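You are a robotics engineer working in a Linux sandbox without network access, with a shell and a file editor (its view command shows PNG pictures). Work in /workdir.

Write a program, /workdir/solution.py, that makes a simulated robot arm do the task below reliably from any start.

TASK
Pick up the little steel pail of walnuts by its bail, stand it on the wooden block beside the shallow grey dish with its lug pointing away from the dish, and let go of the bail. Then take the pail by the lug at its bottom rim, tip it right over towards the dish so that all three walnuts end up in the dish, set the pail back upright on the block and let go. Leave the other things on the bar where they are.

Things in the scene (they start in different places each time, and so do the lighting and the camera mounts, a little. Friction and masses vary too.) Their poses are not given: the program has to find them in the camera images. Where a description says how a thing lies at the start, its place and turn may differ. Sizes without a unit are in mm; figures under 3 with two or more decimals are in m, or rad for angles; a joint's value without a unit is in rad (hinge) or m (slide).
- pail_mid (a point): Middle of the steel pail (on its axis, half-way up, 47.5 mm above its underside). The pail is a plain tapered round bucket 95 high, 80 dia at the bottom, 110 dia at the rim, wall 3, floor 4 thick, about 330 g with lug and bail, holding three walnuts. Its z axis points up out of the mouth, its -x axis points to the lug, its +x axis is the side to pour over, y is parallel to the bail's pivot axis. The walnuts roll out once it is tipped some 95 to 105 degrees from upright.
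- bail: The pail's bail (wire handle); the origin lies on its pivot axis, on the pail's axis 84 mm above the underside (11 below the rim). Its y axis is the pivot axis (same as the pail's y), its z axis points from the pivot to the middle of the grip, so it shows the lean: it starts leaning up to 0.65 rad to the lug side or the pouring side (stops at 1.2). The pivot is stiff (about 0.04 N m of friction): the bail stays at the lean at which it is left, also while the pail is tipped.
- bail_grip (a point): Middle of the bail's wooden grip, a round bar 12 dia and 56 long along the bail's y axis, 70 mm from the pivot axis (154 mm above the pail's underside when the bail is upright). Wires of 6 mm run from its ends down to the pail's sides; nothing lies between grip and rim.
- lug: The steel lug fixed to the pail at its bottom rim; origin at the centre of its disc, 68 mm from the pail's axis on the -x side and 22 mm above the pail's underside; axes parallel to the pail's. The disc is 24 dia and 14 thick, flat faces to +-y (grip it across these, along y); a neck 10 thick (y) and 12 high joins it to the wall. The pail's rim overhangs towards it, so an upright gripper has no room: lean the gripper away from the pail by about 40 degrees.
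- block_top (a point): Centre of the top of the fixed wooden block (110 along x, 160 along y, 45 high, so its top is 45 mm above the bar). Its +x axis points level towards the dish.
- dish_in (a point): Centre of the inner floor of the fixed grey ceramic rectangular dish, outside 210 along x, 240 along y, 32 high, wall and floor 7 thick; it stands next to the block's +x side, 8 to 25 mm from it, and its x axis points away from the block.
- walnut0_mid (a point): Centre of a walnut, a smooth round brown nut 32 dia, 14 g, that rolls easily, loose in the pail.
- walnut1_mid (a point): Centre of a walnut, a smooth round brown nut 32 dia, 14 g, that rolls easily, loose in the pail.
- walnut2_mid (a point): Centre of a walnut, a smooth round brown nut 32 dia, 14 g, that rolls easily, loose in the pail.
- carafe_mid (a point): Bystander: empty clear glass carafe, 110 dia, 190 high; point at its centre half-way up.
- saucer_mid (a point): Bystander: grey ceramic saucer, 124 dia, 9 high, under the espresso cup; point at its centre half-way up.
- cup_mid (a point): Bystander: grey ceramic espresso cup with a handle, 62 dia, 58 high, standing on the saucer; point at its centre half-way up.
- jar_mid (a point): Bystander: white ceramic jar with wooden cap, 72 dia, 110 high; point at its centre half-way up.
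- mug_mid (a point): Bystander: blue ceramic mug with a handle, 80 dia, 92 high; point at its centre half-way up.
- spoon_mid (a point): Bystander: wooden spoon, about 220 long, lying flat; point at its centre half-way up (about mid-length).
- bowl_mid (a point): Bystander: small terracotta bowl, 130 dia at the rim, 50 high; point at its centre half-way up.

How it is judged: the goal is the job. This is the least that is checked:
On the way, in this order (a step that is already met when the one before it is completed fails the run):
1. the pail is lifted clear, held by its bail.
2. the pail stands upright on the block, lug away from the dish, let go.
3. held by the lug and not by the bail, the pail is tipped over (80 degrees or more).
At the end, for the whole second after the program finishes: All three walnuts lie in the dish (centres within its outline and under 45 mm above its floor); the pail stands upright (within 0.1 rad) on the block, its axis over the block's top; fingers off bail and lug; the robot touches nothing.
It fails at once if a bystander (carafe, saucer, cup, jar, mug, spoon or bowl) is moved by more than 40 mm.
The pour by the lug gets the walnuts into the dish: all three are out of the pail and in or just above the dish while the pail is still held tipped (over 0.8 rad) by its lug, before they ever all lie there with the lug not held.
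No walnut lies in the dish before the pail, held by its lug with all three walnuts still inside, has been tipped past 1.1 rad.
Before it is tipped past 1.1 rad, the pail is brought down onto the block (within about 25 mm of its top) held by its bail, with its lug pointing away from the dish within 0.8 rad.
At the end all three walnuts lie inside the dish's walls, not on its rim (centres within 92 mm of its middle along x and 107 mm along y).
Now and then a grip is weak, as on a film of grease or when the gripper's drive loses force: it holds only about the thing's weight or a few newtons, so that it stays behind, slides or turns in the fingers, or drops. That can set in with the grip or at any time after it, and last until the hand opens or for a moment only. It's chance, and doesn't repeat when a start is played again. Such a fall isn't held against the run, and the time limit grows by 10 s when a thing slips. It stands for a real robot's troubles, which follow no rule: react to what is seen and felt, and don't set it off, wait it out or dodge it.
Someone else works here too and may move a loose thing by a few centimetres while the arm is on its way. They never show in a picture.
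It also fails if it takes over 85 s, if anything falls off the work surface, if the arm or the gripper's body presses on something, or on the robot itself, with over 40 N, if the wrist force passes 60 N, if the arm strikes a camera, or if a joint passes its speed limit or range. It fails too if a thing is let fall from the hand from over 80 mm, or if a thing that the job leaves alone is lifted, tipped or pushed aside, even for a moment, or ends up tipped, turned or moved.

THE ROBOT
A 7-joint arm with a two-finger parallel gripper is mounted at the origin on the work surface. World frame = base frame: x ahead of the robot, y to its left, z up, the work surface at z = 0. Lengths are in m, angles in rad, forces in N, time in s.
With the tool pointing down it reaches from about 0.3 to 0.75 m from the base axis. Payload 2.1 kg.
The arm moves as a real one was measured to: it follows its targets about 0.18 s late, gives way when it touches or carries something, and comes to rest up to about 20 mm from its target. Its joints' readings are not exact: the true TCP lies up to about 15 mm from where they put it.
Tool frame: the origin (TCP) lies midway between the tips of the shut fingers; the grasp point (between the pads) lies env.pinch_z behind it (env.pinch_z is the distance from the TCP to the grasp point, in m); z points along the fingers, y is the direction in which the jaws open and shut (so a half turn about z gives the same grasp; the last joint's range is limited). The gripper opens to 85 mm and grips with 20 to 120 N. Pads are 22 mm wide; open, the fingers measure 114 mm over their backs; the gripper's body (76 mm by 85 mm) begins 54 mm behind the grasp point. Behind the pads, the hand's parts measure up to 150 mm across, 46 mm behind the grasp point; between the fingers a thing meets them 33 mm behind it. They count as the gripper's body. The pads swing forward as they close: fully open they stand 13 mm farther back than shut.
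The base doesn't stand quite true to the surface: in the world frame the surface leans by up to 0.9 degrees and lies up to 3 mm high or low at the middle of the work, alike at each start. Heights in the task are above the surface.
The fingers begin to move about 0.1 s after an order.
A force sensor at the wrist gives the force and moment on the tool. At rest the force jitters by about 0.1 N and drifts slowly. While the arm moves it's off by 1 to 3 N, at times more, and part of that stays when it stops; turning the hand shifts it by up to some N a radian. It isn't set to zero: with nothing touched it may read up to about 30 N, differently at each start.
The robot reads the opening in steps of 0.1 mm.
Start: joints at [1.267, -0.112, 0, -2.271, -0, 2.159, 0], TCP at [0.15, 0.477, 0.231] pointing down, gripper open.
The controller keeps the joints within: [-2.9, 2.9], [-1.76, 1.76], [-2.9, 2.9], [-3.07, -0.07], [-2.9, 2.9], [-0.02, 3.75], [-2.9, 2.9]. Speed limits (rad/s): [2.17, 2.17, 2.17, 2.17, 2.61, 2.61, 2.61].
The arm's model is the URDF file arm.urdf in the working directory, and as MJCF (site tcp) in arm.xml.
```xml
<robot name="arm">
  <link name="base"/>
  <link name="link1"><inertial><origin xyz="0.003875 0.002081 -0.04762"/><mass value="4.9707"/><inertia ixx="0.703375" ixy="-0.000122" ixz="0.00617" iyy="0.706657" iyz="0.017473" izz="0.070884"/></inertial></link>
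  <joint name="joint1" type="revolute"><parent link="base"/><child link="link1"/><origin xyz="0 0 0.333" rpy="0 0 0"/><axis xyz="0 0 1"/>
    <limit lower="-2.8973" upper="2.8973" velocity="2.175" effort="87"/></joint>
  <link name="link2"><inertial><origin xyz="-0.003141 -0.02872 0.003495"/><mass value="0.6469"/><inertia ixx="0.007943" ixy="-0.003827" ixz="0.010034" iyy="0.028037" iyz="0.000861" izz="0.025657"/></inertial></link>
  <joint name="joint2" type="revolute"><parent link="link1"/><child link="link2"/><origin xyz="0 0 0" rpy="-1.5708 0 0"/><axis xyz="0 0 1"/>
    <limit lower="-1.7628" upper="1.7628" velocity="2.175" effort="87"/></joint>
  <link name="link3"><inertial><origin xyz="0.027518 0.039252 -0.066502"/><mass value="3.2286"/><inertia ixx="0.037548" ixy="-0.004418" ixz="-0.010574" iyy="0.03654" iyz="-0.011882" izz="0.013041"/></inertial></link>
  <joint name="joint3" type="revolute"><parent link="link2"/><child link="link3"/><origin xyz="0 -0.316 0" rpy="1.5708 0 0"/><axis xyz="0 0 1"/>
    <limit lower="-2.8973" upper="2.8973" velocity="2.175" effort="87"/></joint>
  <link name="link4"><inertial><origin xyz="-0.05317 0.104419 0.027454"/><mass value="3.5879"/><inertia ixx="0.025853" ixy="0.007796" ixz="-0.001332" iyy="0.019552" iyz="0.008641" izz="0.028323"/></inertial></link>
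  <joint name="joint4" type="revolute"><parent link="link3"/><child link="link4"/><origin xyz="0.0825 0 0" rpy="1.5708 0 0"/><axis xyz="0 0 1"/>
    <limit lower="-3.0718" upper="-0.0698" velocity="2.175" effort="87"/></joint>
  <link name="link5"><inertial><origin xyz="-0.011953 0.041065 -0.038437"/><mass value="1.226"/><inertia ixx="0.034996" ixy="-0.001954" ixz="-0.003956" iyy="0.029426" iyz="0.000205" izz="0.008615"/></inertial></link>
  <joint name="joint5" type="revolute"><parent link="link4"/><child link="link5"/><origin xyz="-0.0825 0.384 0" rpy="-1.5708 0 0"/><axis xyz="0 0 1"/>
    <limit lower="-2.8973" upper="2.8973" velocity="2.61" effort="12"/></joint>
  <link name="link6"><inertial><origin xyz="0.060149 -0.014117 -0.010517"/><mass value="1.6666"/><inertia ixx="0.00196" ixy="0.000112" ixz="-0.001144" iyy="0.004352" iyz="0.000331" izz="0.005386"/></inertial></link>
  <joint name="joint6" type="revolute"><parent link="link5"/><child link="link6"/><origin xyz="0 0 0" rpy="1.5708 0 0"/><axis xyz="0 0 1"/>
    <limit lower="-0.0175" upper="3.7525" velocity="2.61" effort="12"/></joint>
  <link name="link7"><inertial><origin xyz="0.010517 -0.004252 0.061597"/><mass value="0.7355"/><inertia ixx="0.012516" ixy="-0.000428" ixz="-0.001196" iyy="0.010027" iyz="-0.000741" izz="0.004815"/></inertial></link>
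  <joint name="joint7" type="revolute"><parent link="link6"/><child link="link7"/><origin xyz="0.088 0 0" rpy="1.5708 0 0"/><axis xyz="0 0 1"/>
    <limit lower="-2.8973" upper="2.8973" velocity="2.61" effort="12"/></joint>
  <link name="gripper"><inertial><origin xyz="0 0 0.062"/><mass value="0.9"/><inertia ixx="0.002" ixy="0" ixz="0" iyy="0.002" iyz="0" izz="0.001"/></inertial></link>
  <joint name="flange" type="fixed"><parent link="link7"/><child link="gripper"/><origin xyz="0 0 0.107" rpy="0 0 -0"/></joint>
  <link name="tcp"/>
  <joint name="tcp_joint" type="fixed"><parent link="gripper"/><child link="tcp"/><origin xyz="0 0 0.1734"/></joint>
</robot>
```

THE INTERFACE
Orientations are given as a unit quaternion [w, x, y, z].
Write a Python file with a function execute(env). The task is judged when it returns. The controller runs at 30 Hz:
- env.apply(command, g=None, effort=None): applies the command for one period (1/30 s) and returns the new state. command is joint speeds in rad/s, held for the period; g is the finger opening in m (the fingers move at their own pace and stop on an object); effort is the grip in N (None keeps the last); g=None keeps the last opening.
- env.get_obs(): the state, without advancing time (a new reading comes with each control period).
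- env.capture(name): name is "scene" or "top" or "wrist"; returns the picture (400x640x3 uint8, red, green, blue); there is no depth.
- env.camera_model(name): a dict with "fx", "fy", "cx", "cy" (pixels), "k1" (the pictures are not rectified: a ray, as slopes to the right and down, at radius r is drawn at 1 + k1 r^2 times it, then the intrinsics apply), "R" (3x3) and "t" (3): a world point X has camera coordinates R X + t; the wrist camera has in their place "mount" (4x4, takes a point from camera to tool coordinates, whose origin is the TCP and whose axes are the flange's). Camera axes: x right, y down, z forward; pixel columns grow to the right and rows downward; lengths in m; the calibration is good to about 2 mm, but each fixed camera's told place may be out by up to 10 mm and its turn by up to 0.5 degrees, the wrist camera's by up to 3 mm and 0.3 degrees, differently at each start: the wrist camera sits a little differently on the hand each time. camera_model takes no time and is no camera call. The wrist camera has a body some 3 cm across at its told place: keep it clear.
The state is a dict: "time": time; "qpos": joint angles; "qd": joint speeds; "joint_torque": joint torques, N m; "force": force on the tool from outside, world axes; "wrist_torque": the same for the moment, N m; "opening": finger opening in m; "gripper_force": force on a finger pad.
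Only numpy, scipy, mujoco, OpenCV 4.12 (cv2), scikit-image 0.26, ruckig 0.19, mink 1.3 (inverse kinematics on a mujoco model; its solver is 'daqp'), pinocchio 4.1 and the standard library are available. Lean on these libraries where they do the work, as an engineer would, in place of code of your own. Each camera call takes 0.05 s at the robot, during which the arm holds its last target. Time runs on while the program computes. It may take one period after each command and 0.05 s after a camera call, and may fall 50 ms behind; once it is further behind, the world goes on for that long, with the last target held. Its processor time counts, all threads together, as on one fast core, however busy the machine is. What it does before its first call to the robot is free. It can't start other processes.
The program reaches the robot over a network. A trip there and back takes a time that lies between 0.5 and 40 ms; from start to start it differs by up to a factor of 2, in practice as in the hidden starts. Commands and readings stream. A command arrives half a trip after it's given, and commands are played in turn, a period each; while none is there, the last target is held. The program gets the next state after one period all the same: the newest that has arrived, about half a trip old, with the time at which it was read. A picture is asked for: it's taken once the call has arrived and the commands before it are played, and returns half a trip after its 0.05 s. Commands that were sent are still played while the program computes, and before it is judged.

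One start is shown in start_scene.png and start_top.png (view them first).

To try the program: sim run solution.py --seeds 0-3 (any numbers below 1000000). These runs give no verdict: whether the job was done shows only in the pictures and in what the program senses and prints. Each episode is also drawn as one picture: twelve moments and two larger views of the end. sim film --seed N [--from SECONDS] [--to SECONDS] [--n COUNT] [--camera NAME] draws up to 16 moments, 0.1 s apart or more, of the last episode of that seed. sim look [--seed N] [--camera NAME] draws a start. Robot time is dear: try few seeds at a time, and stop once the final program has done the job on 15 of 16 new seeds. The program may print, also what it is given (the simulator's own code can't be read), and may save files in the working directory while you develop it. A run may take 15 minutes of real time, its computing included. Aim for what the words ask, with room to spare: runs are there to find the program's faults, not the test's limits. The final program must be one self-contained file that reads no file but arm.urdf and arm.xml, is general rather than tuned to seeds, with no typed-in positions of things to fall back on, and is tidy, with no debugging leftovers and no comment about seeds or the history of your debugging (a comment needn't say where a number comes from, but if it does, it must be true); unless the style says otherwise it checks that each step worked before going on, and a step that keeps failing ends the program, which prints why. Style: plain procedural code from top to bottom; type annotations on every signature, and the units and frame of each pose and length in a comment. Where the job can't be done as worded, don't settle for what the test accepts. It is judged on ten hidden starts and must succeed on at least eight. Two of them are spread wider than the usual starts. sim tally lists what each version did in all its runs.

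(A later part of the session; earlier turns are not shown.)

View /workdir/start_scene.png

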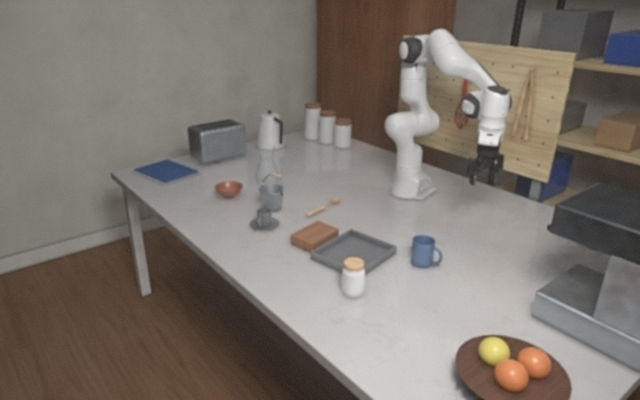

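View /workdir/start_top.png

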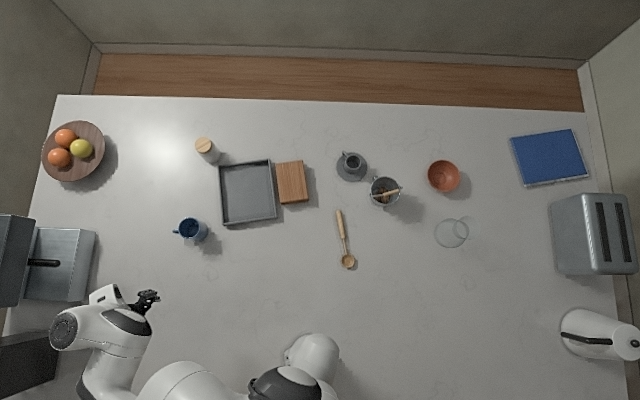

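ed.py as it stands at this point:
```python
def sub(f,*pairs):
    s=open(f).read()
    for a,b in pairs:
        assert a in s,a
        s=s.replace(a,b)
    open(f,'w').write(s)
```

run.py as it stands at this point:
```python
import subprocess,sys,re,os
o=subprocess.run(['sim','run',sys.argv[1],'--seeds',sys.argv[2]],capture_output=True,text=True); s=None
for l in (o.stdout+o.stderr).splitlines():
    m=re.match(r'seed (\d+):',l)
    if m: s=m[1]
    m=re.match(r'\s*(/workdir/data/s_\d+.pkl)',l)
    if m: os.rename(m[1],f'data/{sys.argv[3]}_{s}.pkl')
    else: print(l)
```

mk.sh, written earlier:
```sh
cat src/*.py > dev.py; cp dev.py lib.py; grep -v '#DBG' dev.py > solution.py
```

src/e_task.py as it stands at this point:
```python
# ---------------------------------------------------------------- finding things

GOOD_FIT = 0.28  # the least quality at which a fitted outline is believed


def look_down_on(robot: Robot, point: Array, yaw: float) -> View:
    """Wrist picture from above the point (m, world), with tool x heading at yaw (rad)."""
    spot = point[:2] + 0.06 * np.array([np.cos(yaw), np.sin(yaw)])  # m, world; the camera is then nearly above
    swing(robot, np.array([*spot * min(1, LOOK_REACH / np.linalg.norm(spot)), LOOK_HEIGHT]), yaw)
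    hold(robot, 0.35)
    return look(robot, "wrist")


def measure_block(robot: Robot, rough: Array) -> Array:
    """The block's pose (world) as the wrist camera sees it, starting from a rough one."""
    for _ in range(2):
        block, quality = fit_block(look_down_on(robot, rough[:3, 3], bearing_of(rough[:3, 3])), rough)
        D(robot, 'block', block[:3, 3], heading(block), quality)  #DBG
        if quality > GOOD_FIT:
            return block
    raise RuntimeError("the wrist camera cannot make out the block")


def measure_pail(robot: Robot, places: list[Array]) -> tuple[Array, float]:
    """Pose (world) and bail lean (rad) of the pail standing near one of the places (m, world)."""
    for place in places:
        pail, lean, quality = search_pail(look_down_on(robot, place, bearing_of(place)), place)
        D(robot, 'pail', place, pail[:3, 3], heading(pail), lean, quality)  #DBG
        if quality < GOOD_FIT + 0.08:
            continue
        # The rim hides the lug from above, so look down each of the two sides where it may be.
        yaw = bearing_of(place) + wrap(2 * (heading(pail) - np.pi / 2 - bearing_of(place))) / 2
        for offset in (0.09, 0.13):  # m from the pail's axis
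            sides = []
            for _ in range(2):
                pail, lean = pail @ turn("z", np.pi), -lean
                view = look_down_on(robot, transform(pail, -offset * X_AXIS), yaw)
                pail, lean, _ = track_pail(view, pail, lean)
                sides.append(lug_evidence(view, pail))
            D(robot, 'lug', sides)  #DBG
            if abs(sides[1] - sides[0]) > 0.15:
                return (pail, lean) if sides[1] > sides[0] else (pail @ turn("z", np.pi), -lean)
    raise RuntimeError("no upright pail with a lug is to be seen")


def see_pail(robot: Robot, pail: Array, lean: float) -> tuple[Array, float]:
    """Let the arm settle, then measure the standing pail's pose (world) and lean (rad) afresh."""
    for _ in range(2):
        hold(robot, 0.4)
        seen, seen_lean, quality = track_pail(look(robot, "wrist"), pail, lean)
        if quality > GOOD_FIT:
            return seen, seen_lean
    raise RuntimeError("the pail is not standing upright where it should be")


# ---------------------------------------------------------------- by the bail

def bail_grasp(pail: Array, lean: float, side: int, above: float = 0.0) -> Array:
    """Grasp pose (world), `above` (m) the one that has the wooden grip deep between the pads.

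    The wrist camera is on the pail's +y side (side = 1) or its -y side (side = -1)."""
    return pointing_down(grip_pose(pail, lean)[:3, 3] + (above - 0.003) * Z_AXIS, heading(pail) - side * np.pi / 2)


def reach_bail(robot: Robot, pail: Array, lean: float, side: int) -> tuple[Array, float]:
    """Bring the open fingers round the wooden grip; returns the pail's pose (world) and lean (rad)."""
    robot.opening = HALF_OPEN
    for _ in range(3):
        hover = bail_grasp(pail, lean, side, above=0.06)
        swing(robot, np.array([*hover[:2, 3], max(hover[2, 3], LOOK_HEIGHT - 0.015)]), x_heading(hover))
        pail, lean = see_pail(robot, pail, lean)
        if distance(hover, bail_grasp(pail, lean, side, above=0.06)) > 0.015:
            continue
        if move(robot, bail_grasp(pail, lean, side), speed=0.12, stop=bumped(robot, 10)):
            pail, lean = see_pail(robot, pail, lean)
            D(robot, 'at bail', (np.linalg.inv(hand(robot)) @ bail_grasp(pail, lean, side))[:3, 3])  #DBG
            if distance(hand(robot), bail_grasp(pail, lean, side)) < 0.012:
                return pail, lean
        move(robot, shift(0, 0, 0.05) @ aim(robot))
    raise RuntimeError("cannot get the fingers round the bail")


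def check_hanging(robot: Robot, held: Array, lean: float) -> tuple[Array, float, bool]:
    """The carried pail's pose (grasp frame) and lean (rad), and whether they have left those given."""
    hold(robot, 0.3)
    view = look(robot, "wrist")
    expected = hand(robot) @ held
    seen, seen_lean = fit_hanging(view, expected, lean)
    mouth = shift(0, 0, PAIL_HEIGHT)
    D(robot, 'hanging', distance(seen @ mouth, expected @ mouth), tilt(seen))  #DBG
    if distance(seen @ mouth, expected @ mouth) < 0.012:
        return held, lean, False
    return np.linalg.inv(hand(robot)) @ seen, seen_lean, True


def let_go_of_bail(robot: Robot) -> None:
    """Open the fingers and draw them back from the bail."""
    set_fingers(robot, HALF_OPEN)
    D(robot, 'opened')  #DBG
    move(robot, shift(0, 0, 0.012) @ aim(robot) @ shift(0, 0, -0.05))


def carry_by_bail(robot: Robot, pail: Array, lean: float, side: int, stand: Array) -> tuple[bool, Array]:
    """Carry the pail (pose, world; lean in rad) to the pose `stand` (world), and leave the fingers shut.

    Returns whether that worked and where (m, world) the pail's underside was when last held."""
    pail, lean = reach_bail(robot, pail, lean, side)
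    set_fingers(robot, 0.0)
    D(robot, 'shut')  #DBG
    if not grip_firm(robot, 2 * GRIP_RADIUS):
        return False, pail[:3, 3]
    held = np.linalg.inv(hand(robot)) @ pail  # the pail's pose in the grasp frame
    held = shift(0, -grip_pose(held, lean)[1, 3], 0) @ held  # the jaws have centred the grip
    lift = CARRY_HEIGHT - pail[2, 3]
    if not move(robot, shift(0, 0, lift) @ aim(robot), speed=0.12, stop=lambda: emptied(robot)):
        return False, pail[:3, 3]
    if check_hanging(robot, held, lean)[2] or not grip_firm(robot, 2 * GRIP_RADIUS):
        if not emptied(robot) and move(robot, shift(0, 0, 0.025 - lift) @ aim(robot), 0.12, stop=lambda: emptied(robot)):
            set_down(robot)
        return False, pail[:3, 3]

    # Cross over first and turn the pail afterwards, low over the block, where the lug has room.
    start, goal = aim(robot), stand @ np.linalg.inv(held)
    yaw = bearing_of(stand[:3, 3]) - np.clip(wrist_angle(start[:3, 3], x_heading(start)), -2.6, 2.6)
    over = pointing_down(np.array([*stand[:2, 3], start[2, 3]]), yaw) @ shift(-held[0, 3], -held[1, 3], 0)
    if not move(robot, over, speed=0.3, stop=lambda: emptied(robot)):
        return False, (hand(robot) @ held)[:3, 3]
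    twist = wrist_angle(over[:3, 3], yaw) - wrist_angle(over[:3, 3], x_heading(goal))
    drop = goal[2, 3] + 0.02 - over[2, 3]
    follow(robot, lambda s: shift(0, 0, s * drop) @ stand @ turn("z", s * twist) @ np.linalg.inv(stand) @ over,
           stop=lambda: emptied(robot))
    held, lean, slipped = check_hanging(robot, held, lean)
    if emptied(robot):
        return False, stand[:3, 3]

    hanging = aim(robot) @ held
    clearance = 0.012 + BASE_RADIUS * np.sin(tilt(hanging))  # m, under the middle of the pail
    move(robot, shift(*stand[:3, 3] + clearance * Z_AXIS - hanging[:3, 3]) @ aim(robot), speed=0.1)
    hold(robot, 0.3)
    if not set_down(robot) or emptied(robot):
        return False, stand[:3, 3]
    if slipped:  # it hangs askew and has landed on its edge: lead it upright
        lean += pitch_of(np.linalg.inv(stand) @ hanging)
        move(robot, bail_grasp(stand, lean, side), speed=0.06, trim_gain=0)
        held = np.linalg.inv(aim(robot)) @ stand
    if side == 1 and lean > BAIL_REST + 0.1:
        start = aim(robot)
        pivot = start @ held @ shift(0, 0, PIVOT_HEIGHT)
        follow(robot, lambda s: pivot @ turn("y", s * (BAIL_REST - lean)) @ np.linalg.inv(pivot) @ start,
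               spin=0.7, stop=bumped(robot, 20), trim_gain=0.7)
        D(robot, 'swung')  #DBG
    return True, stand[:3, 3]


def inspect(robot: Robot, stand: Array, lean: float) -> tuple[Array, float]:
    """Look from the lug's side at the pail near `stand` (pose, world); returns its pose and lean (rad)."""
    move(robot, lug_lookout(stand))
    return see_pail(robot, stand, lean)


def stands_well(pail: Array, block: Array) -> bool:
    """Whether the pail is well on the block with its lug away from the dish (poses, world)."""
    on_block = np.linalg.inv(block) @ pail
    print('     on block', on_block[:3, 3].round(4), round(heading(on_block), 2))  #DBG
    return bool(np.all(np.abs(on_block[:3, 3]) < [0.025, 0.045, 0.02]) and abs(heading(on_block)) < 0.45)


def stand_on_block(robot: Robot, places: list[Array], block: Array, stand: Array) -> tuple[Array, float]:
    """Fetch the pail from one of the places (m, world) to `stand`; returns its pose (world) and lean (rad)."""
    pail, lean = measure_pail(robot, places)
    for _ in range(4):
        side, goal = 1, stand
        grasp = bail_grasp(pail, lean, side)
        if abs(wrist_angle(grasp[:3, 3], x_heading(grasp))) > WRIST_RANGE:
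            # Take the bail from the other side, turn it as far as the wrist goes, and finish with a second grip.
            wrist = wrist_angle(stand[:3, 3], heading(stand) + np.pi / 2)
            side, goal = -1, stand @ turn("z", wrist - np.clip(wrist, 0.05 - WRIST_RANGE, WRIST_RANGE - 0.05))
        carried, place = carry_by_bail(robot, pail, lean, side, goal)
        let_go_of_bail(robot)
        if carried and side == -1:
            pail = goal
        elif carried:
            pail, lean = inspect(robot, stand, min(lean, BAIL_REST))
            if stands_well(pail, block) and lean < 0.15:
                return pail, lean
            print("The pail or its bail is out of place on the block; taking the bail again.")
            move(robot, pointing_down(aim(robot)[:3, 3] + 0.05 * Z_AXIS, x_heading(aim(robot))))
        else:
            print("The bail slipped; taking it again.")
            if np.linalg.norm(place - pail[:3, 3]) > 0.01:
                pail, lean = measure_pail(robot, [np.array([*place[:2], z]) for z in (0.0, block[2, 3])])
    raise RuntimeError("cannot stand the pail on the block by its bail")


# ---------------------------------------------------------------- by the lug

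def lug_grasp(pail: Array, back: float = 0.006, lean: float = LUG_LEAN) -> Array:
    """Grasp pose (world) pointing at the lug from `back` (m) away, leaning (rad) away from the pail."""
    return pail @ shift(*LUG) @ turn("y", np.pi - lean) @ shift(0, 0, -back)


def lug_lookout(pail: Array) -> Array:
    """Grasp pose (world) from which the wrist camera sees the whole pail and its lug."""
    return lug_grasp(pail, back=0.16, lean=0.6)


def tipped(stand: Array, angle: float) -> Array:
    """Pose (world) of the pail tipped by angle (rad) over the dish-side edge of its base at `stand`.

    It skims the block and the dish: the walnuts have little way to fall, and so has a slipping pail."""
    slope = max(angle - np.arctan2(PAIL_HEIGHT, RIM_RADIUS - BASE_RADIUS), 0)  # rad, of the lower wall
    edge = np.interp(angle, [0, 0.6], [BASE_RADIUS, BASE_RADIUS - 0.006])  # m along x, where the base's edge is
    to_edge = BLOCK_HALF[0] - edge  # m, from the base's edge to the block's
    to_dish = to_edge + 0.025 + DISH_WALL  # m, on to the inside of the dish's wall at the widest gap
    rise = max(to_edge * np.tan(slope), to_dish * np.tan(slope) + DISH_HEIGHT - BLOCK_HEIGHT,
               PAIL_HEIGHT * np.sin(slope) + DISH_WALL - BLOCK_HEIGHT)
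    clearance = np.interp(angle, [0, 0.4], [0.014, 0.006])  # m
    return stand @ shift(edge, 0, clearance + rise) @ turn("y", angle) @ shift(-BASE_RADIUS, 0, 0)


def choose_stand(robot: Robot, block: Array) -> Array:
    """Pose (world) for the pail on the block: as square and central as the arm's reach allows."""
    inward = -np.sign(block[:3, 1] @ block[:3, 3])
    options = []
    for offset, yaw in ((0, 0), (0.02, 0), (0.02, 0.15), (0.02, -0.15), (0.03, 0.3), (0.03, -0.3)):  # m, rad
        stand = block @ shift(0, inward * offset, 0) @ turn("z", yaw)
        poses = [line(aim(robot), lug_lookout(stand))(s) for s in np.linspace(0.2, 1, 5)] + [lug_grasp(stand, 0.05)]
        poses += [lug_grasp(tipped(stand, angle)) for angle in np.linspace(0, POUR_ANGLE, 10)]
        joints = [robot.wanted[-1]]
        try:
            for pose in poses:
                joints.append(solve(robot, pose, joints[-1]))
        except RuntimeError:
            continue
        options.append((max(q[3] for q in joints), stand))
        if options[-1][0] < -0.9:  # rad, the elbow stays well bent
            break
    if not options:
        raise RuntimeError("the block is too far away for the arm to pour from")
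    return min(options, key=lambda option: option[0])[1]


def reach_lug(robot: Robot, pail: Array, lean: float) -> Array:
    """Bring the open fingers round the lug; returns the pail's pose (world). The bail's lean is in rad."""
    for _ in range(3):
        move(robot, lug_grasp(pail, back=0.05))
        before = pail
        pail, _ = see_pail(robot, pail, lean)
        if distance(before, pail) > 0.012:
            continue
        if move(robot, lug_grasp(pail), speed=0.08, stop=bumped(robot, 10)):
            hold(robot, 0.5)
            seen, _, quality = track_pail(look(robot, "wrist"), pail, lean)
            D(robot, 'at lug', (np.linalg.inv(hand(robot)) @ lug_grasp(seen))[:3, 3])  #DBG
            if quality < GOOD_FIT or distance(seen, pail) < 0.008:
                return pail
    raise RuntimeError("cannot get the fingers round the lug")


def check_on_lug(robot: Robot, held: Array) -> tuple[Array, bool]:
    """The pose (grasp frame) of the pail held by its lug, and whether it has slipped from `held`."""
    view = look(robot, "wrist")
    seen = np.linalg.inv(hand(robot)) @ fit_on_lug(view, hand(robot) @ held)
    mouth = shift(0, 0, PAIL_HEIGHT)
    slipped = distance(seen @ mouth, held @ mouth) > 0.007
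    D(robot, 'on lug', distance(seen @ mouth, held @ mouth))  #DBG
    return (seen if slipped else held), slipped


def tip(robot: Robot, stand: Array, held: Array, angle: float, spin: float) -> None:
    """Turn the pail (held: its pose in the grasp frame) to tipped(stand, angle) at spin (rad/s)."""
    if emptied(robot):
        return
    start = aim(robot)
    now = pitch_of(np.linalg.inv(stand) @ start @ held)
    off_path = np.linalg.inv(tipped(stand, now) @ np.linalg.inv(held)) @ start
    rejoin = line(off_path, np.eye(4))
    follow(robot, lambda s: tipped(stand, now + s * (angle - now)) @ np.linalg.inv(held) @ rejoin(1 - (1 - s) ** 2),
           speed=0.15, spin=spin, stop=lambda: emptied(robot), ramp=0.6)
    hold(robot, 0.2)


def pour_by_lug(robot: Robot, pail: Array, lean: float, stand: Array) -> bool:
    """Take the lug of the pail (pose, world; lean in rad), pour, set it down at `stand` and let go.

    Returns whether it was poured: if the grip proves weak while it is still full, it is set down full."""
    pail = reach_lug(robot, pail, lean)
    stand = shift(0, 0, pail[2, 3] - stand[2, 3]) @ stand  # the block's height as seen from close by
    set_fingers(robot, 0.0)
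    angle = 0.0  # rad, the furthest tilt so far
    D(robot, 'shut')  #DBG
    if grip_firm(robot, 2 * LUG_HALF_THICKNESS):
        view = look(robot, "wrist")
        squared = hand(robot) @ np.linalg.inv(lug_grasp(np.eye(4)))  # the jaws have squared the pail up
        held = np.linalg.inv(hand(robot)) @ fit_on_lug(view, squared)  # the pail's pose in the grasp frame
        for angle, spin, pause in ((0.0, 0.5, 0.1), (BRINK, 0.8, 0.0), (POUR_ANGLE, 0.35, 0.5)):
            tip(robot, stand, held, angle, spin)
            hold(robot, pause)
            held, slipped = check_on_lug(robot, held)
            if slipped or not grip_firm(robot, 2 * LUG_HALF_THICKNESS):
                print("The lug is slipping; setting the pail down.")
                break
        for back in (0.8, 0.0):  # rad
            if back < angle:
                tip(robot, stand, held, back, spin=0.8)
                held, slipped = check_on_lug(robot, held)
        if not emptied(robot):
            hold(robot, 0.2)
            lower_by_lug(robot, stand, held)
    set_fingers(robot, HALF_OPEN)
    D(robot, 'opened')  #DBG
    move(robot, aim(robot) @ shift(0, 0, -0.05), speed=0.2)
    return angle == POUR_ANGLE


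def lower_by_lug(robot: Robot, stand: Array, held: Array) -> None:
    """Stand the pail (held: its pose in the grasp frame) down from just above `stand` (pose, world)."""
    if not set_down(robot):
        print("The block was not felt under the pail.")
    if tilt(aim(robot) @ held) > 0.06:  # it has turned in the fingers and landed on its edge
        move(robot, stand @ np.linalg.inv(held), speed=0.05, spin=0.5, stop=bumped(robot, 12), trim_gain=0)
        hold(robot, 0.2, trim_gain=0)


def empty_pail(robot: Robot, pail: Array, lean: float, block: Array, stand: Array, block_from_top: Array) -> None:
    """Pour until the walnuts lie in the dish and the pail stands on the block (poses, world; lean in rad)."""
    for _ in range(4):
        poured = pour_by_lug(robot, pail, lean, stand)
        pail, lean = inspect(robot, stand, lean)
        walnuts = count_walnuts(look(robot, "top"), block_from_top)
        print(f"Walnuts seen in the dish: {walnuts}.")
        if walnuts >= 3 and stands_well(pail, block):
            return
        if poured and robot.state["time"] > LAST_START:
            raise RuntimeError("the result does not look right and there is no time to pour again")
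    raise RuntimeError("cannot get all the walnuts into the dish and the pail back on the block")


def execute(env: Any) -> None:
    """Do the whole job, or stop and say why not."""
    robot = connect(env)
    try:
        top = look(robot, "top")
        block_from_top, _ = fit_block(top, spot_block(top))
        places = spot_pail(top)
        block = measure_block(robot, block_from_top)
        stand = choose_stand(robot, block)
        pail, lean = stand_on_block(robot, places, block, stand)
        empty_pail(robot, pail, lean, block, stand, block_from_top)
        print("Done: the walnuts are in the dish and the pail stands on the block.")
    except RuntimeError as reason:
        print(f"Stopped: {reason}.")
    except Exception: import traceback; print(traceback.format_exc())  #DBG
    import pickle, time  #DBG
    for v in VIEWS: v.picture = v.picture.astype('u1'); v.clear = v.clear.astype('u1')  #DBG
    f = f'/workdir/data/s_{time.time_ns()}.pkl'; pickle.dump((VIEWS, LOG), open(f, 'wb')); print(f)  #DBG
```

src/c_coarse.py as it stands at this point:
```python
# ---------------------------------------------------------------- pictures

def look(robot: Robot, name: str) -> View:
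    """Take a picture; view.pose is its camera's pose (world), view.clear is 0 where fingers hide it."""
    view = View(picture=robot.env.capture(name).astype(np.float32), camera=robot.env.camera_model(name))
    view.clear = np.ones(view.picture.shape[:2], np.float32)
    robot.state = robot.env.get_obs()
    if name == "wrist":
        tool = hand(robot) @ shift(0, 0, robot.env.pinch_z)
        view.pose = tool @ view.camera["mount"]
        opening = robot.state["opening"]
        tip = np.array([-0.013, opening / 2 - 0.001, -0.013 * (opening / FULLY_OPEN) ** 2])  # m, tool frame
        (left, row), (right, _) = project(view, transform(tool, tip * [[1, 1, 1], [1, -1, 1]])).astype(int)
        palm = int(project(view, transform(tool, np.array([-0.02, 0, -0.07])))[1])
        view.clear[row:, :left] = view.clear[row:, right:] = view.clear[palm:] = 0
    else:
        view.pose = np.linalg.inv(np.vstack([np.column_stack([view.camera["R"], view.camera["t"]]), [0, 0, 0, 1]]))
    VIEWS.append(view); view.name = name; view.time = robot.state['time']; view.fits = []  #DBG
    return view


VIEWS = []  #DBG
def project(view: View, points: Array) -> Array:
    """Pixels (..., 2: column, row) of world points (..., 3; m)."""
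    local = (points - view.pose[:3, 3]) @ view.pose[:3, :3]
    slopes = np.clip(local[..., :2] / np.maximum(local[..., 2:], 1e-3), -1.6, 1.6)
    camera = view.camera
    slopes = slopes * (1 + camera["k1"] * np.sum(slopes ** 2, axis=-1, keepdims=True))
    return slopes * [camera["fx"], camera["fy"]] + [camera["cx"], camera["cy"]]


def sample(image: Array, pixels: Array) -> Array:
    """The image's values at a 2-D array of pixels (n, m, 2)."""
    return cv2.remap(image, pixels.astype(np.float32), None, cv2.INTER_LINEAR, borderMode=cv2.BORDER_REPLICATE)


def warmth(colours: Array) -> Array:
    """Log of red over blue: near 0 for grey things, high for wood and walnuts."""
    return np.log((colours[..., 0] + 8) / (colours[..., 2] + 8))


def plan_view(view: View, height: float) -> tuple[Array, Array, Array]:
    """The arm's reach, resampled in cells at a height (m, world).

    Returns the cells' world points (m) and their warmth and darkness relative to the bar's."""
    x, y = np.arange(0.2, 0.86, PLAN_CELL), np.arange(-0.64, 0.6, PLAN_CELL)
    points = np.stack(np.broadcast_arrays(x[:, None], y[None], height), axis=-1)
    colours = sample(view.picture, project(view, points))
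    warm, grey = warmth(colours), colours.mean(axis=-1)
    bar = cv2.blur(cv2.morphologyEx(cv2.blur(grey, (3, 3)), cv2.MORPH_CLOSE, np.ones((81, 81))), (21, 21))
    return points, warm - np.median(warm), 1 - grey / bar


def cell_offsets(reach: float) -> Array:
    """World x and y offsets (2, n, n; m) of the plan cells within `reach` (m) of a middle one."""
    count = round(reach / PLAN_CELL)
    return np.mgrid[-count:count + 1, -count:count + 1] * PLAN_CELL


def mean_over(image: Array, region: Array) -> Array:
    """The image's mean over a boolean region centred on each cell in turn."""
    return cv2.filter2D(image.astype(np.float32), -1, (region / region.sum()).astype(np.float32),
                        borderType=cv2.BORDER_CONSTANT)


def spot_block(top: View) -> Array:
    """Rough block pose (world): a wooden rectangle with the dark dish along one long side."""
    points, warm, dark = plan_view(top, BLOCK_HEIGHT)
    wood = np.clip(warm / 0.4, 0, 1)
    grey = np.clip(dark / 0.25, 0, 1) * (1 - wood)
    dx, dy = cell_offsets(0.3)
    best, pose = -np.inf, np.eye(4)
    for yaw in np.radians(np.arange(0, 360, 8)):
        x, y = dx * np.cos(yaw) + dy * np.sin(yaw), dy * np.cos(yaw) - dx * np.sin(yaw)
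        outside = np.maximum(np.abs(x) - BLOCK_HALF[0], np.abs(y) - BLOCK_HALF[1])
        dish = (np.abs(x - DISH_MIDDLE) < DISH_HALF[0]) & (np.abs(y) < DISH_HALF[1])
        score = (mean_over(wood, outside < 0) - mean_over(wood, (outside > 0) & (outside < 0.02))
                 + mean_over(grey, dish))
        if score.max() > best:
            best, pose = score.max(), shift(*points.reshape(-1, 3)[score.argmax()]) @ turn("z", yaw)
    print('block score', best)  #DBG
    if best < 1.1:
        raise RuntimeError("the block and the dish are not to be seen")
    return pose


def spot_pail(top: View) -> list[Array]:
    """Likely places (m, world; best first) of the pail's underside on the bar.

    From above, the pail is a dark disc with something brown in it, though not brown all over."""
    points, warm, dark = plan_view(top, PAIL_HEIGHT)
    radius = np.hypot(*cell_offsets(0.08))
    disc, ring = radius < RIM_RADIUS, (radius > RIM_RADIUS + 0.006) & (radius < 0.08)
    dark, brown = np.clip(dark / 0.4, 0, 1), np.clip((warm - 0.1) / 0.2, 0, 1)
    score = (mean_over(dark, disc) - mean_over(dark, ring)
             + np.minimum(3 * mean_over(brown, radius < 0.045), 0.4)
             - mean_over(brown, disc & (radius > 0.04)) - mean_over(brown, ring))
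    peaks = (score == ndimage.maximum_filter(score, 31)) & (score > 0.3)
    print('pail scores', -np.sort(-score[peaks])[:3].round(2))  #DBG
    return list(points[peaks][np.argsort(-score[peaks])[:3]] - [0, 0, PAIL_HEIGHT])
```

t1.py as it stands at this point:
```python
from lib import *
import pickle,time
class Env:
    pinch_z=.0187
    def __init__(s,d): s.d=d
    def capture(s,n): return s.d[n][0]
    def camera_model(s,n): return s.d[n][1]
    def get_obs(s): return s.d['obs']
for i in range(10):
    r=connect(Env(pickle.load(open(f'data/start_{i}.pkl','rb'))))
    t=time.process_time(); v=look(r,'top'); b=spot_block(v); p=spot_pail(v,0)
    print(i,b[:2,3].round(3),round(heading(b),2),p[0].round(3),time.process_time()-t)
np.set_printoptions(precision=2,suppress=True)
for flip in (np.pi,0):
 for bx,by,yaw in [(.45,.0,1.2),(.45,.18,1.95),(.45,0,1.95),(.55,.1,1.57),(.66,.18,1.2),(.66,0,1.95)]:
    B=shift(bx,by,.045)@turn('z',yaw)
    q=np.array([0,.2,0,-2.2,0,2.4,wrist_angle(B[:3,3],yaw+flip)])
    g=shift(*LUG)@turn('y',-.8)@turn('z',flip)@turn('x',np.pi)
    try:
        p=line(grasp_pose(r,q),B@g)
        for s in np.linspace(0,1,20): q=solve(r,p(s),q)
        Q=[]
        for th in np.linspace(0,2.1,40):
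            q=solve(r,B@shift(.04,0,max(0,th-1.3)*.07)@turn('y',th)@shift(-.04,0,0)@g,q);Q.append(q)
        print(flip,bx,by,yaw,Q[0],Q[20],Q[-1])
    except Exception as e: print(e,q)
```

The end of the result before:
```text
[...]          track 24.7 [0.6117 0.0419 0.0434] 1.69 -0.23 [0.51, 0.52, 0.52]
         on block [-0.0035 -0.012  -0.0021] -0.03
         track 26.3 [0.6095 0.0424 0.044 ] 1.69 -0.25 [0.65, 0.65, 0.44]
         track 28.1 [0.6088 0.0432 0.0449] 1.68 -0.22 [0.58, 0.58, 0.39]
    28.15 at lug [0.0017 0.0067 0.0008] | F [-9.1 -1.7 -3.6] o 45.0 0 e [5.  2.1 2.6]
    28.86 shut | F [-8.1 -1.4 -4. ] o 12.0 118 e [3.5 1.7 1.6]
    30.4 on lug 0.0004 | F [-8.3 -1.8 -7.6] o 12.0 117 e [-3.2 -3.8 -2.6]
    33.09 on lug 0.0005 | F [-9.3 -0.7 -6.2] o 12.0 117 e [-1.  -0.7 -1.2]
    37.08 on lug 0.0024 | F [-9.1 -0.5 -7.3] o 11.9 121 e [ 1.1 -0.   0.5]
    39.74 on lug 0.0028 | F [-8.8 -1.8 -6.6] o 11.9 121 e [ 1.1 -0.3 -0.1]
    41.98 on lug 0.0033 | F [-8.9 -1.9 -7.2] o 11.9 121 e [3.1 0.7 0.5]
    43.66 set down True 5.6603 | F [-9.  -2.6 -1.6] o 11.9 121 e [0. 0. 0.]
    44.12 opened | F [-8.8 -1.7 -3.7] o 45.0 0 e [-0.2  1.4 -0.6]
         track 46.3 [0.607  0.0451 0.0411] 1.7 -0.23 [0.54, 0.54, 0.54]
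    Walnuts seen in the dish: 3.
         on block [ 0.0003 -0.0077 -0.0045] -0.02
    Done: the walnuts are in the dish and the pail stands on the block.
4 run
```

```bash
cd /workdir; python - <<'E'
from ed import sub
sub('src/e_task.py',("""lambda s: pivot @ turn("y", s * (BAIL_REST - lean)) @ np.linalg.inv(pivot) @ start,
               spin=0.7, stop=bumped(robot, 20), trim_gain=0.7)""","""lambda s: pivot @ shift(0, 0, -0.002 * s) @ turn("y", s * (BAIL_REST - lean))
               @ np.linalg.inv(pivot) @ start, spin=0.7, stop=bumped(robot, 20), ramp=0.5)"""),
("distance(seen, pail) < 0.008","distance(seen, pail) < 0.01"))
sub('src/c_coarse.py',("np.clip((warm - 0.1) / 0.2, 0, 1)","np.clip((warm - 0.1) / 0.2, 0, 1)"),
("""             + np.minimum(3 * mean_over(brown, radius < 0.045), 0.4)
             - mean_over(brown, disc & (radius > 0.04)) - mean_over(brown, ring))""",
"""             + np.minimum(5 * mean_over(brown, radius < 0.045), 0.5)
             - 1.5 * mean_over(warm > 0.45, disc & (radius > 0.04)) - mean_over(brown, ring))"""))
E
sh mk.sh; sed -i 's/spot_pail(v,0)/spot_pail(v)/; /^np.set_print/,$d' t1.py; python t1.py | grep -v block
cat > inj.txt <<'E'

_execute=execute
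def execute(env):
    import sys
    S=dict(t=None,done=False)
    def where():
        f=sys._getframe(2); N={}
        while f: N[f.f_code.co_name]=f.f_locals; f=f.f_back
        return N
    class E:
        def __getattr__(s,k): return getattr(env,k)
        def get_obs(s): return s.fake(env.get_obs())
        def fake(s,o):
            if S['t'] is not None and not S['done']: o=dict(o,gripper_force=117.,opening=o['opening']-.002,true=o['gripper_force'])
            return o
        def apply(s,c,g,e):
            N=where()
            if S['t'] is None and TRIG(N): S['t']=0; S['g']=G; print('INJECT',env.get_obs()['time'])
            if S['t'] is not None and not S['done']:
                S['t']+=DT; f=env.get_obs()['gripper_force']
                if g>0 or S['t']>DUR or S['g']<G-.003: S['done']=True; print('INJECT END',env.get_obs()['time'])
                else:
                    if S['t']>.3: S['g']+=np.clip(f-FN,-5,5)*1e-5
                    g=S['g']
            return s.fake(env.apply(c,g,e))
    _execute(E())
def pitch(N): t=N['tip']; return pitch_of(np.linalg.inv(t['stand'])@aim(t['robot'])@t['held'])
E
mk(){ (cat dev.py inj.txt; echo "$2") > inj_$1.py; }
cat > mkinj.sh <<'E'
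mk(){ (cat dev.py inj.txt; echo "$2") > inj_$1.py; }
mk A "G,DUR,FN=.02,.25,5; TRIG=lambda N:'over' in N.get('carry_by_bail',{}) and N.get('follow',{}).get('progress',0)>.2"
mk B "G,DUR,FN=.0116,99,6; TRIG=lambda N:'over' in N.get('carry_by_bail',{}) and N.get('follow',{}).get('progress',0)>.2"
mk C "G,DUR,FN=.0137,99,5; TRIG=lambda N:'tip' in N and pitch(N)>.6"
mk D "G,DUR,FN=.0137,99,5; TRIG=lambda N:'tip' in N and pitch(N)>1.3"
E
sh mkinj.sh; F='onlug|drawn|track|score|shut|opened'
python run.py inj_A.py 7 A | grep -vE $F;python run.py inj_B.py 9 B | grep -vE $F; F='drawn|track|score|shut|opened|hang'; python run.py inj_C.py 8 C | grep -vE $F;python run.py inj_D.py 2 D | grep -vE $F
```

```text
pail scores [1.09 0.77 0.76]
0 [ 0.564 -0.04 ] 1.26 [ 0.504 -0.312  0.   ] 0.40119887399999987
pail scores [1.13 0.81 0.8 ]
1 [0.572 0.168] 1.82 [ 0.444 -0.412  0.   ] 0.40037834400000016
pail scores [1.18 0.8  0.73]
2 [0.452 0.02 ] 1.4 [ 0.384 -0.224  0.   ] 0.39748159299999974
pail scores [1.12 0.84 0.76]
3 [0.548 0.008] 1.68 [ 0.46 -0.4   0.  ] 0.3969980030000002
pail scores [1.15 0.88 0.81]
4 [ 0.632 -0.06 ] 1.26 [ 0.532 -0.288  0.   ] 0.39776085299999986
pail scores [1.1  0.87 0.73]
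5 [ 0.588 -0.032] 1.4 [ 0.508 -0.24   0.   ] 0.3982297739999998
pail scores [1.01 0.81 0.81]
6 [0.56  0.048] 1.54 [ 0.504 -0.312  0.   ] 0.3941333809999996
pail scores [1.11 0.82 0.81]
7 [ 0.58  -0.016] 1.54 [ 0.564 -0.252  0.   ] 0.39096971099999944
pail scores [1.15 0.8  0.79]
8 [ 0.508 -0.028] 1.68 [ 0.364 -0.316  0.   ] 0.39790088300000015
pail scores [1.17 0.81 0.78]
9 [0.592 0.044] 1.82 [ 0.52  -0.264  0.   ] 0.3940820819999997
seed 7: ran (59.83 s, 5.03 s of it while the program computed)
  peaks (forces smoothed over 0.04 s; joint_speed as a share of its limit): {'wrist_N': 4.95, 'joint_speed': 0.54}
  printed:
    3.02 block [ 0.5965 -0.0152  0.0465] 1.3942 0.5426 | F [ 0.6 -7.9  0.3] o 85.0 0 e [-1.6  0.9 -1.4]
    4.44 pail [ 0.564 -0.252  0.   ] [ 0.5729 -0.2553  0.0062] 2.2863 -0.5623 0.6118 | F [-0.3 -8.6  0.4] o 85.0 0 e [ 0.5  1.8 -2. ]
    8.11 lug [0.1125 0.524 ] | F [ 1.3 -5.9  0.5] o 85.0 0 e [-1.8 -1.2 -8. ]
    11.63 at bail [ 0.0005 -0.0012  0.0008] | F [ 1.6 -5.9  0.5] o 45.0 0 e [-0.1 -1.2  3.3]
         hang [ 0.002 -0.001  0.002  0.009 -0.534  0.038] -0.58 [0.7, 0.44, 0.24, 0.22]
    14.0 hanging 0.0003 0.0292 | F [ 1.5 -5.9 -3.6] o 8.9 117 e [-2.2  1.2 -4.7]
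    INJECT 14.6167
    INJECT END 14.85
    The bail slipped; taking it again.
    18.11 pail [ 0.5876 -0.1356  0.    ] [ 0.5759 -0.2134  0.0071] 2.64 -0.65 0.6813 | F [ 0.4 -8.   0.8] o 45.0 0 e [ 2.4 -2.  -2.2]
    21.92 lug [0.3855 0.6826] | F [ 1.7 -5.2  0.2] o 45.0 0 e [-1.5 -0.6 -8.1]
    25.38 at bail [-0.0016 -0.0005 -0.0025] | F [ 1.6 -4.8  0.8] o 45.0 0 e [0.7 0.5 3. ]
         hang [ 0.001 -0.002 -0.002  0.019 -0.611  0.03 ] -0.62 [0.64, 0.41, 0.26, 0.11]
    27.7 hanging 0.0029 0.0303 | F [ 1.4 -4.8 -3.4] o 8.8 117 e [-2.7  0.8 -4.6]
         hang [ 0.003 -0.002 -0.002  0.017 -0.595  0.043] -0.62 [0.66, 0.39, 0.18, 0.16]
    31.18 hanging 0.0034 0.0416 | F [ 0.6 -8.3 -3. ] o 8.8 117 e [0.7 1.7 2.8]
    33.36 set down True 4.3496 | F [-1.  -8.2  3.3] o 8.8 118 e [0. 0. 0.]
         on block [ 0.0027  0.0031 -0.0047] -0.0
    40.17 at lug [-0.0263  0.0644  0.0249] | F [-3.9 -8.4 -1.3] o 45.0 0 e [ 1.5  1.7 -0.5]
    42.34 on lug 0.0004 | F [-4.  -8.7 -5.5] o 12.0 117 e [-7.  -1.6 -4.5]
    45.02 on lug 0.0004 | F [-4.6 -5.6  1.1] o 12.0 118 e [-0.1 -0.4 -2.5]
    49.01 on lug 0.0025 | F [-3.1 -3.9 -2.3] o 11.7 124 e [ 1.1 -0.2  0.9]
    51.67 on lug 0.0016 | F [-4.1 -7.5 -2.7] o 11.7 124 e [1.  0.7 2. ]
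    53.85 on lug 0.0019 | F [-4.  -8.8 -5.1] o 11.7 124 e [ 3.4 -1.2  1.3]
    55.59 set down True 4.0588 | F [-4.6 -8.7 -0.8] o 11.7 125 e [0. 0. 0.]
    Walnuts seen in the dish: 3.
         on block [-0.0002 -0.0034 -0.0072] -0.0
    Done: the walnuts are in the dish and the pail stands on the block.
1 run
seed 9: ran (48.09 s, 3.71 s of it while the program computed)
  peaks (forces smoothed over 0.04 s; joint_speed as a share of its limit): {'wrist_N': 11.37, 'joint_speed': 0.54}
  printed:
    2.92 block [0.5994 0.0436 0.0451] 1.7133 0.4524 | F [-5.2 -4.2 -2.9] o 85.0 0 e [-0.8 -0.7 -2.2]
    4.53 pail [ 0.52  -0.264  0.   ] [ 0.5213 -0.2736  0.0054] 2.0159 0.5262 0.515 | F [-7.  -3.2 -3.4] o 85.0 0 e [-1.6  4.4  1.8]
    7.78 lug [0.0193 0.513 ] | F [-4.6 -3.9 -3.7] o 85.0 0 e [ -1.   -3.4 -10.9]
    11.44 at bail [-0.0001 -0.0031  0.0006] | F [-4.  -3.9 -3.3] o 45.0 0 e [ 0.6 -1.6  2.1]
         hang [ 0.002 -0.003 -0.003  0.051  0.519  0.029] 0.52 [0.54, 0.52, 0.26, 0.18]
    13.78 hanging 0.0036 0.0581 | F [-4.  -3.9 -7.6] o 8.7 117 e [-3.8  1.2 -3.1]
    INJECT 14.4333
         hang [ 0.002 -0.003 -0.004 -0.038  0.276 -0.197] 0.52 [0.34, 0.41, 0.42, 0.36]
    17.07 hanging 0.0195 0.2092 | F [-5.1 -4.2 -6.3] o 9.6 117 e [1.6 2.8 0.5]
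    19.35 set down True 5.5323 | F [-5.6 -3.4 -1.9] o 9.6 117 e [0. 0. 0.]
    21.78 swung | F [-4.7 -5.8  2.8] o 9.7 117 e [-0.2 -5.1  4.3]
    INJECT END 21.7833
         on block [-0.0018 -0.0036 -0.0029] -0.01
    28.41 at lug [-0.0007  0.005  -0.0002] | F [-9.  -1.7 -3.8] o 45.0 0 e [4.9 1.3 0.1]
    30.56 on lug 0.0007 | F [-8.7 -2.  -7.6] o 11.9 117 e [-2.  -4.7 -0.8]
    33.24 on lug 0.0004 | F [-9.2 -1.  -6.6] o 11.9 117 e [-1.  -0.8 -1.6]
    37.23 on lug 0.0033 | F [-9.2 -0.5 -7.3] o 11.7 122 e [ 1.1 -0.1  0.5]
    39.89 on lug 0.0039 | F [-9.1 -1.5 -6.8] o 11.7 122 e [ 1.3 -0.2 -0.1]
    42.13 on lug 0.0042 | F [-9.  -2.1 -7.4] o 11.7 122 e [3.1 0.7 0.6]
    43.88 set down True 5.3073 | F [-8.7 -2.6 -1.8] o 11.7 123 e [0. 0. 0.]
    Walnuts seen in the dish: 3.
         on block [ 0.0002 -0.0083 -0.004 ] -0.02
    Done: the walnuts are in the dish and the pail stands on the block.
1 run
seed 8: ran (62.08 s, 5.36 s of it while the program computed)
  peaks (forces smoothed over 0.04 s; joint_speed as a share of its limit): {'wrist_N': 17.61, 'joint_speed': 0.57}
  printed:
    2.88 block [ 0.5216 -0.0258  0.0447] 1.7216 0.5234 | F [-2.6  7.5  3.4] o 85.0 0 e [-1.9  0.4 -0.3]
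    4.55 pail [ 0.364 -0.316  0.   ] [ 0.3732 -0.3141  0.0026] 0.5802 -0.6331 0.6493 | F [ 0.2 11.1  3.8] o 85.0 0 e [-1.9  3.8  2.1]
    7.37 lug [0.02   0.6622] | F [ 1.7 11.7  3.3] o 85.0 0 e [-4.5 -0.6  2.5]
    10.64 at bail [-0.002   0.0009  0.0025] | F [ 1.7 11.8  3.8] o 45.0 0 e [ 2.3 -0.6  2.4]
    18.52 set down True 5.1762 | F [-4.2  6.2  6.5] o 8.7 118 e [0. 0. 0.]
         on block [-0.0002  0.0011 -0.0055] -0.02
    25.28 at lug [-0.0012  0.0032 -0.0014] | F [5.2 8.4 7.1] o 45.0 0 e [ 3.6  0.5 -0.7]
         onlug 26.0 [-0.001  0.002  0.001  0.022] [0.69, 0.43, 0.48, 0.29, 0.22]
         onlug 27.4 [-0.     0.     0.     0.009] [0.73, 0.43, 0.43, 0.3, 0.26]
    27.45 on lug 0.0005 | F [5.4 8.6 3. ] o 11.9 117 e [-4.6 -2.1 -6.7]
    INJECT 28.725
         onlug 30.1 [ 0.    -0.001  0.001  0.289] [0.27, 0.13, 0.35, 0.36, 0.21]
    30.12 on lug 0.0282 | F [ 4.4 12.5 -0.4] o 11.9 117 e [-0.3  1.4  2.3]
    The lug is slipping; setting the pail down.
         onlug 32.1 [-0.004 -0.     0.003  0.29 ] [0.27, 0.22, 0.51, 0.47, 0.35]
    32.12 on lug 0.0237 | F [ 4.7  7.7 16.9] o 11.9 117 e [ 1.1 -6.7  4.6]
         onlug 34.7 [-0.006 -0.002 -0.01   0.06 ] [0.75, 0.26, 0.47, 0.58, 0.42]
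    34.67 on lug 0.0144 | F [5.6 4.4 5.6] o 11.9 117 e [-0.  -1.9  0.9]
    35.93 set down True 5.5061 | F [ 4.9  3.5 11.1] o 12.1 117 e [0. 0. 0.]
    INJECT END 35.9333
    Walnuts seen in the dish: 1.
    42.33 at lug [-0.0007 -0.0006 -0.0059] | F [5.1 8.7 7.2] o 45.0 0 e [-1.2  2.7 -3.3]
         onlug 43.1 [-0.003  0.     0.002  0.021] [0.52, 0.38, 0.32, 0.3, 0.18]
         onlug 44.5 [ 0.     0.    -0.     0.006] [0.54, 0.4, 0.37, 0.32, 0.25]
    44.51 on lug 0.0007 | F [5.2 8.6 3.4] o 12.1 117 e [ 0.9 -6.3 -0.7]
         onlug 47.2 [-0.     0.     0.     0.007] [0.42, 0.25, 0.24, 0.14, 0.12]
    47.18 on lug 0.0004 | F [ 4.5 12.3 -2.4] o 12.1 117 e [0.1 1.2 1.4]
         onlug 51.2 [0.    0.    0.    0.005] [0.46, 0.23, 0.22, 0.2, 0.18]
    51.17 on lug 0.0005 | F [ 4.7 10.3 -7. ] o 12.0 120 e [0.5 0.7 0.5]
         onlug 53.8 [-0.    -0.     0.     0.013] [0.49, 0.27, 0.28, 0.23, 0.15]
    53.84 on lug 0.0011 | F [ 4.9 11.7  0.4] o 12.0 120 e [-1.5 -2.  -2. ]
         onlug 56.1 [-0.    -0.    -0.     0.019] [0.55, 0.36, 0.38, 0.33, 0.24]
    56.08 on lug 0.0019 | F [5.  8.5 4. ] o 12.0 120 e [2.5 0.6 0.4]
    57.82 set down True 5.2242 | F [5.  7.5 9.1] o 12.0 121 e [0. 0. 0.]
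    Walnuts seen in the dish: 3.
         on block [ 0.001  -0.0049 -0.0054] -0.01
    Done: the walnuts are in the dish and the pail stands on the block.
1 run
seed 2: ran (45.43 s, 3.7 s of it while the program computed)
  peaks (forces smoothed over 0.04 s; joint_speed as a share of its limit): {'wrist_N': 5.62, 'joint_speed': 0.53}
  printed:
    2.59 block [0.4567 0.0183 0.0423] 1.3034 0.5381 | F [-2.5 -3.  -6.3] o 85.0 0 e [-0.1 -4.6  1.2]
    4.11 pail [ 0.384 -0.224  0.   ] [ 0.3873 -0.2279  0.0003] 1.1868 -0.2486 0.6094 | F [-2.8 -2.1 -6.4] o 85.0 0 e [-5.1 -1.6  2. ]
    6.79 lug [0.2106 0.5054] | F [-3.4 -2.9 -6.9] o 85.0 0 e [-4.7 -4.  -2.2]
    10.06 at bail [-0.0029 -0.0014  0.001 ] | F [-3.2 -2.6 -6.3] o 45.0 0 e [ 2.1 -1.   1.8]
    17.5 set down True 3.9524 | F [-3.9 -2.8 -6.4] o 8.8 117 e [0. 0. 0.]
         on block [-0.003  -0.0019 -0.0031] -0.01
    24.28 at lug [ 0.0025  0.0027 -0.0021] | F [-3.8 -0.4 -6.2] o 45.0 0 e [1.7 2.  0.7]
         onlug 25.0 [-0.004 -0.     0.003  0.013] [0.75, 0.42, 0.52, 0.21, 0.2]
         onlug 26.4 [-0.    -0.    -0.     0.007] [0.73, 0.44, 0.44, 0.29, 0.17]
    26.43 on lug 0.0006 | F [ -4.1  -0.7 -10.7] o 12.2 117 e [ 2.3 -0.8 -1.2]
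         onlug 29.3 [-0.001 -0.     0.     0.007] [0.46, 0.25, 0.17, 0.17, 0.14]
    29.3 on lug 0.0003 | F [-5.3  0.2 -3.7] o 12.2 118 e [-0.6  1.2  0.3]
    INJECT 30.2583
         onlug 33.3 [ 0.    -0.001  0.001  0.01 ] [0.57, 0.3, 0.31, 0.19, 0.14]
    33.29 on lug 0.0014 | F [ -3.8   0.6 -11.1] o 11.9 117 e [ 0.9  0.4 -0.1]
         onlug 36.0 [-0.001 -0.001  0.001  0.106] [0.59, 0.22, 0.54, 0.2, 0.16]
    35.98 on lug 0.0096 | F [-4.7 -0.4 -4.4] o 12.0 117 e [ 1.9 -4.6  4.8]
         onlug 38.5 [ 0.001 -0.    -0.001  0.134] [0.86, 0.35, 0.82, 0.36, 0.39]
    38.47 on lug 0.0146 | F [-4.1 -1.1 -7.9] o 11.9 117 e [ 3.1 -5.1  0.3]
    40.12 set down True 6.8608 | F [-5.6 -1.8 -1.6] o 11.9 117 e [0. 0. 0.]
    INJECT END 41.15
    Walnuts seen in the dish: 3.
         on block [ 0.0109  0.0014 -0.0034] 0.0
    Done: the walnuts are in the dish and the pail stands on the block.
1 run
```

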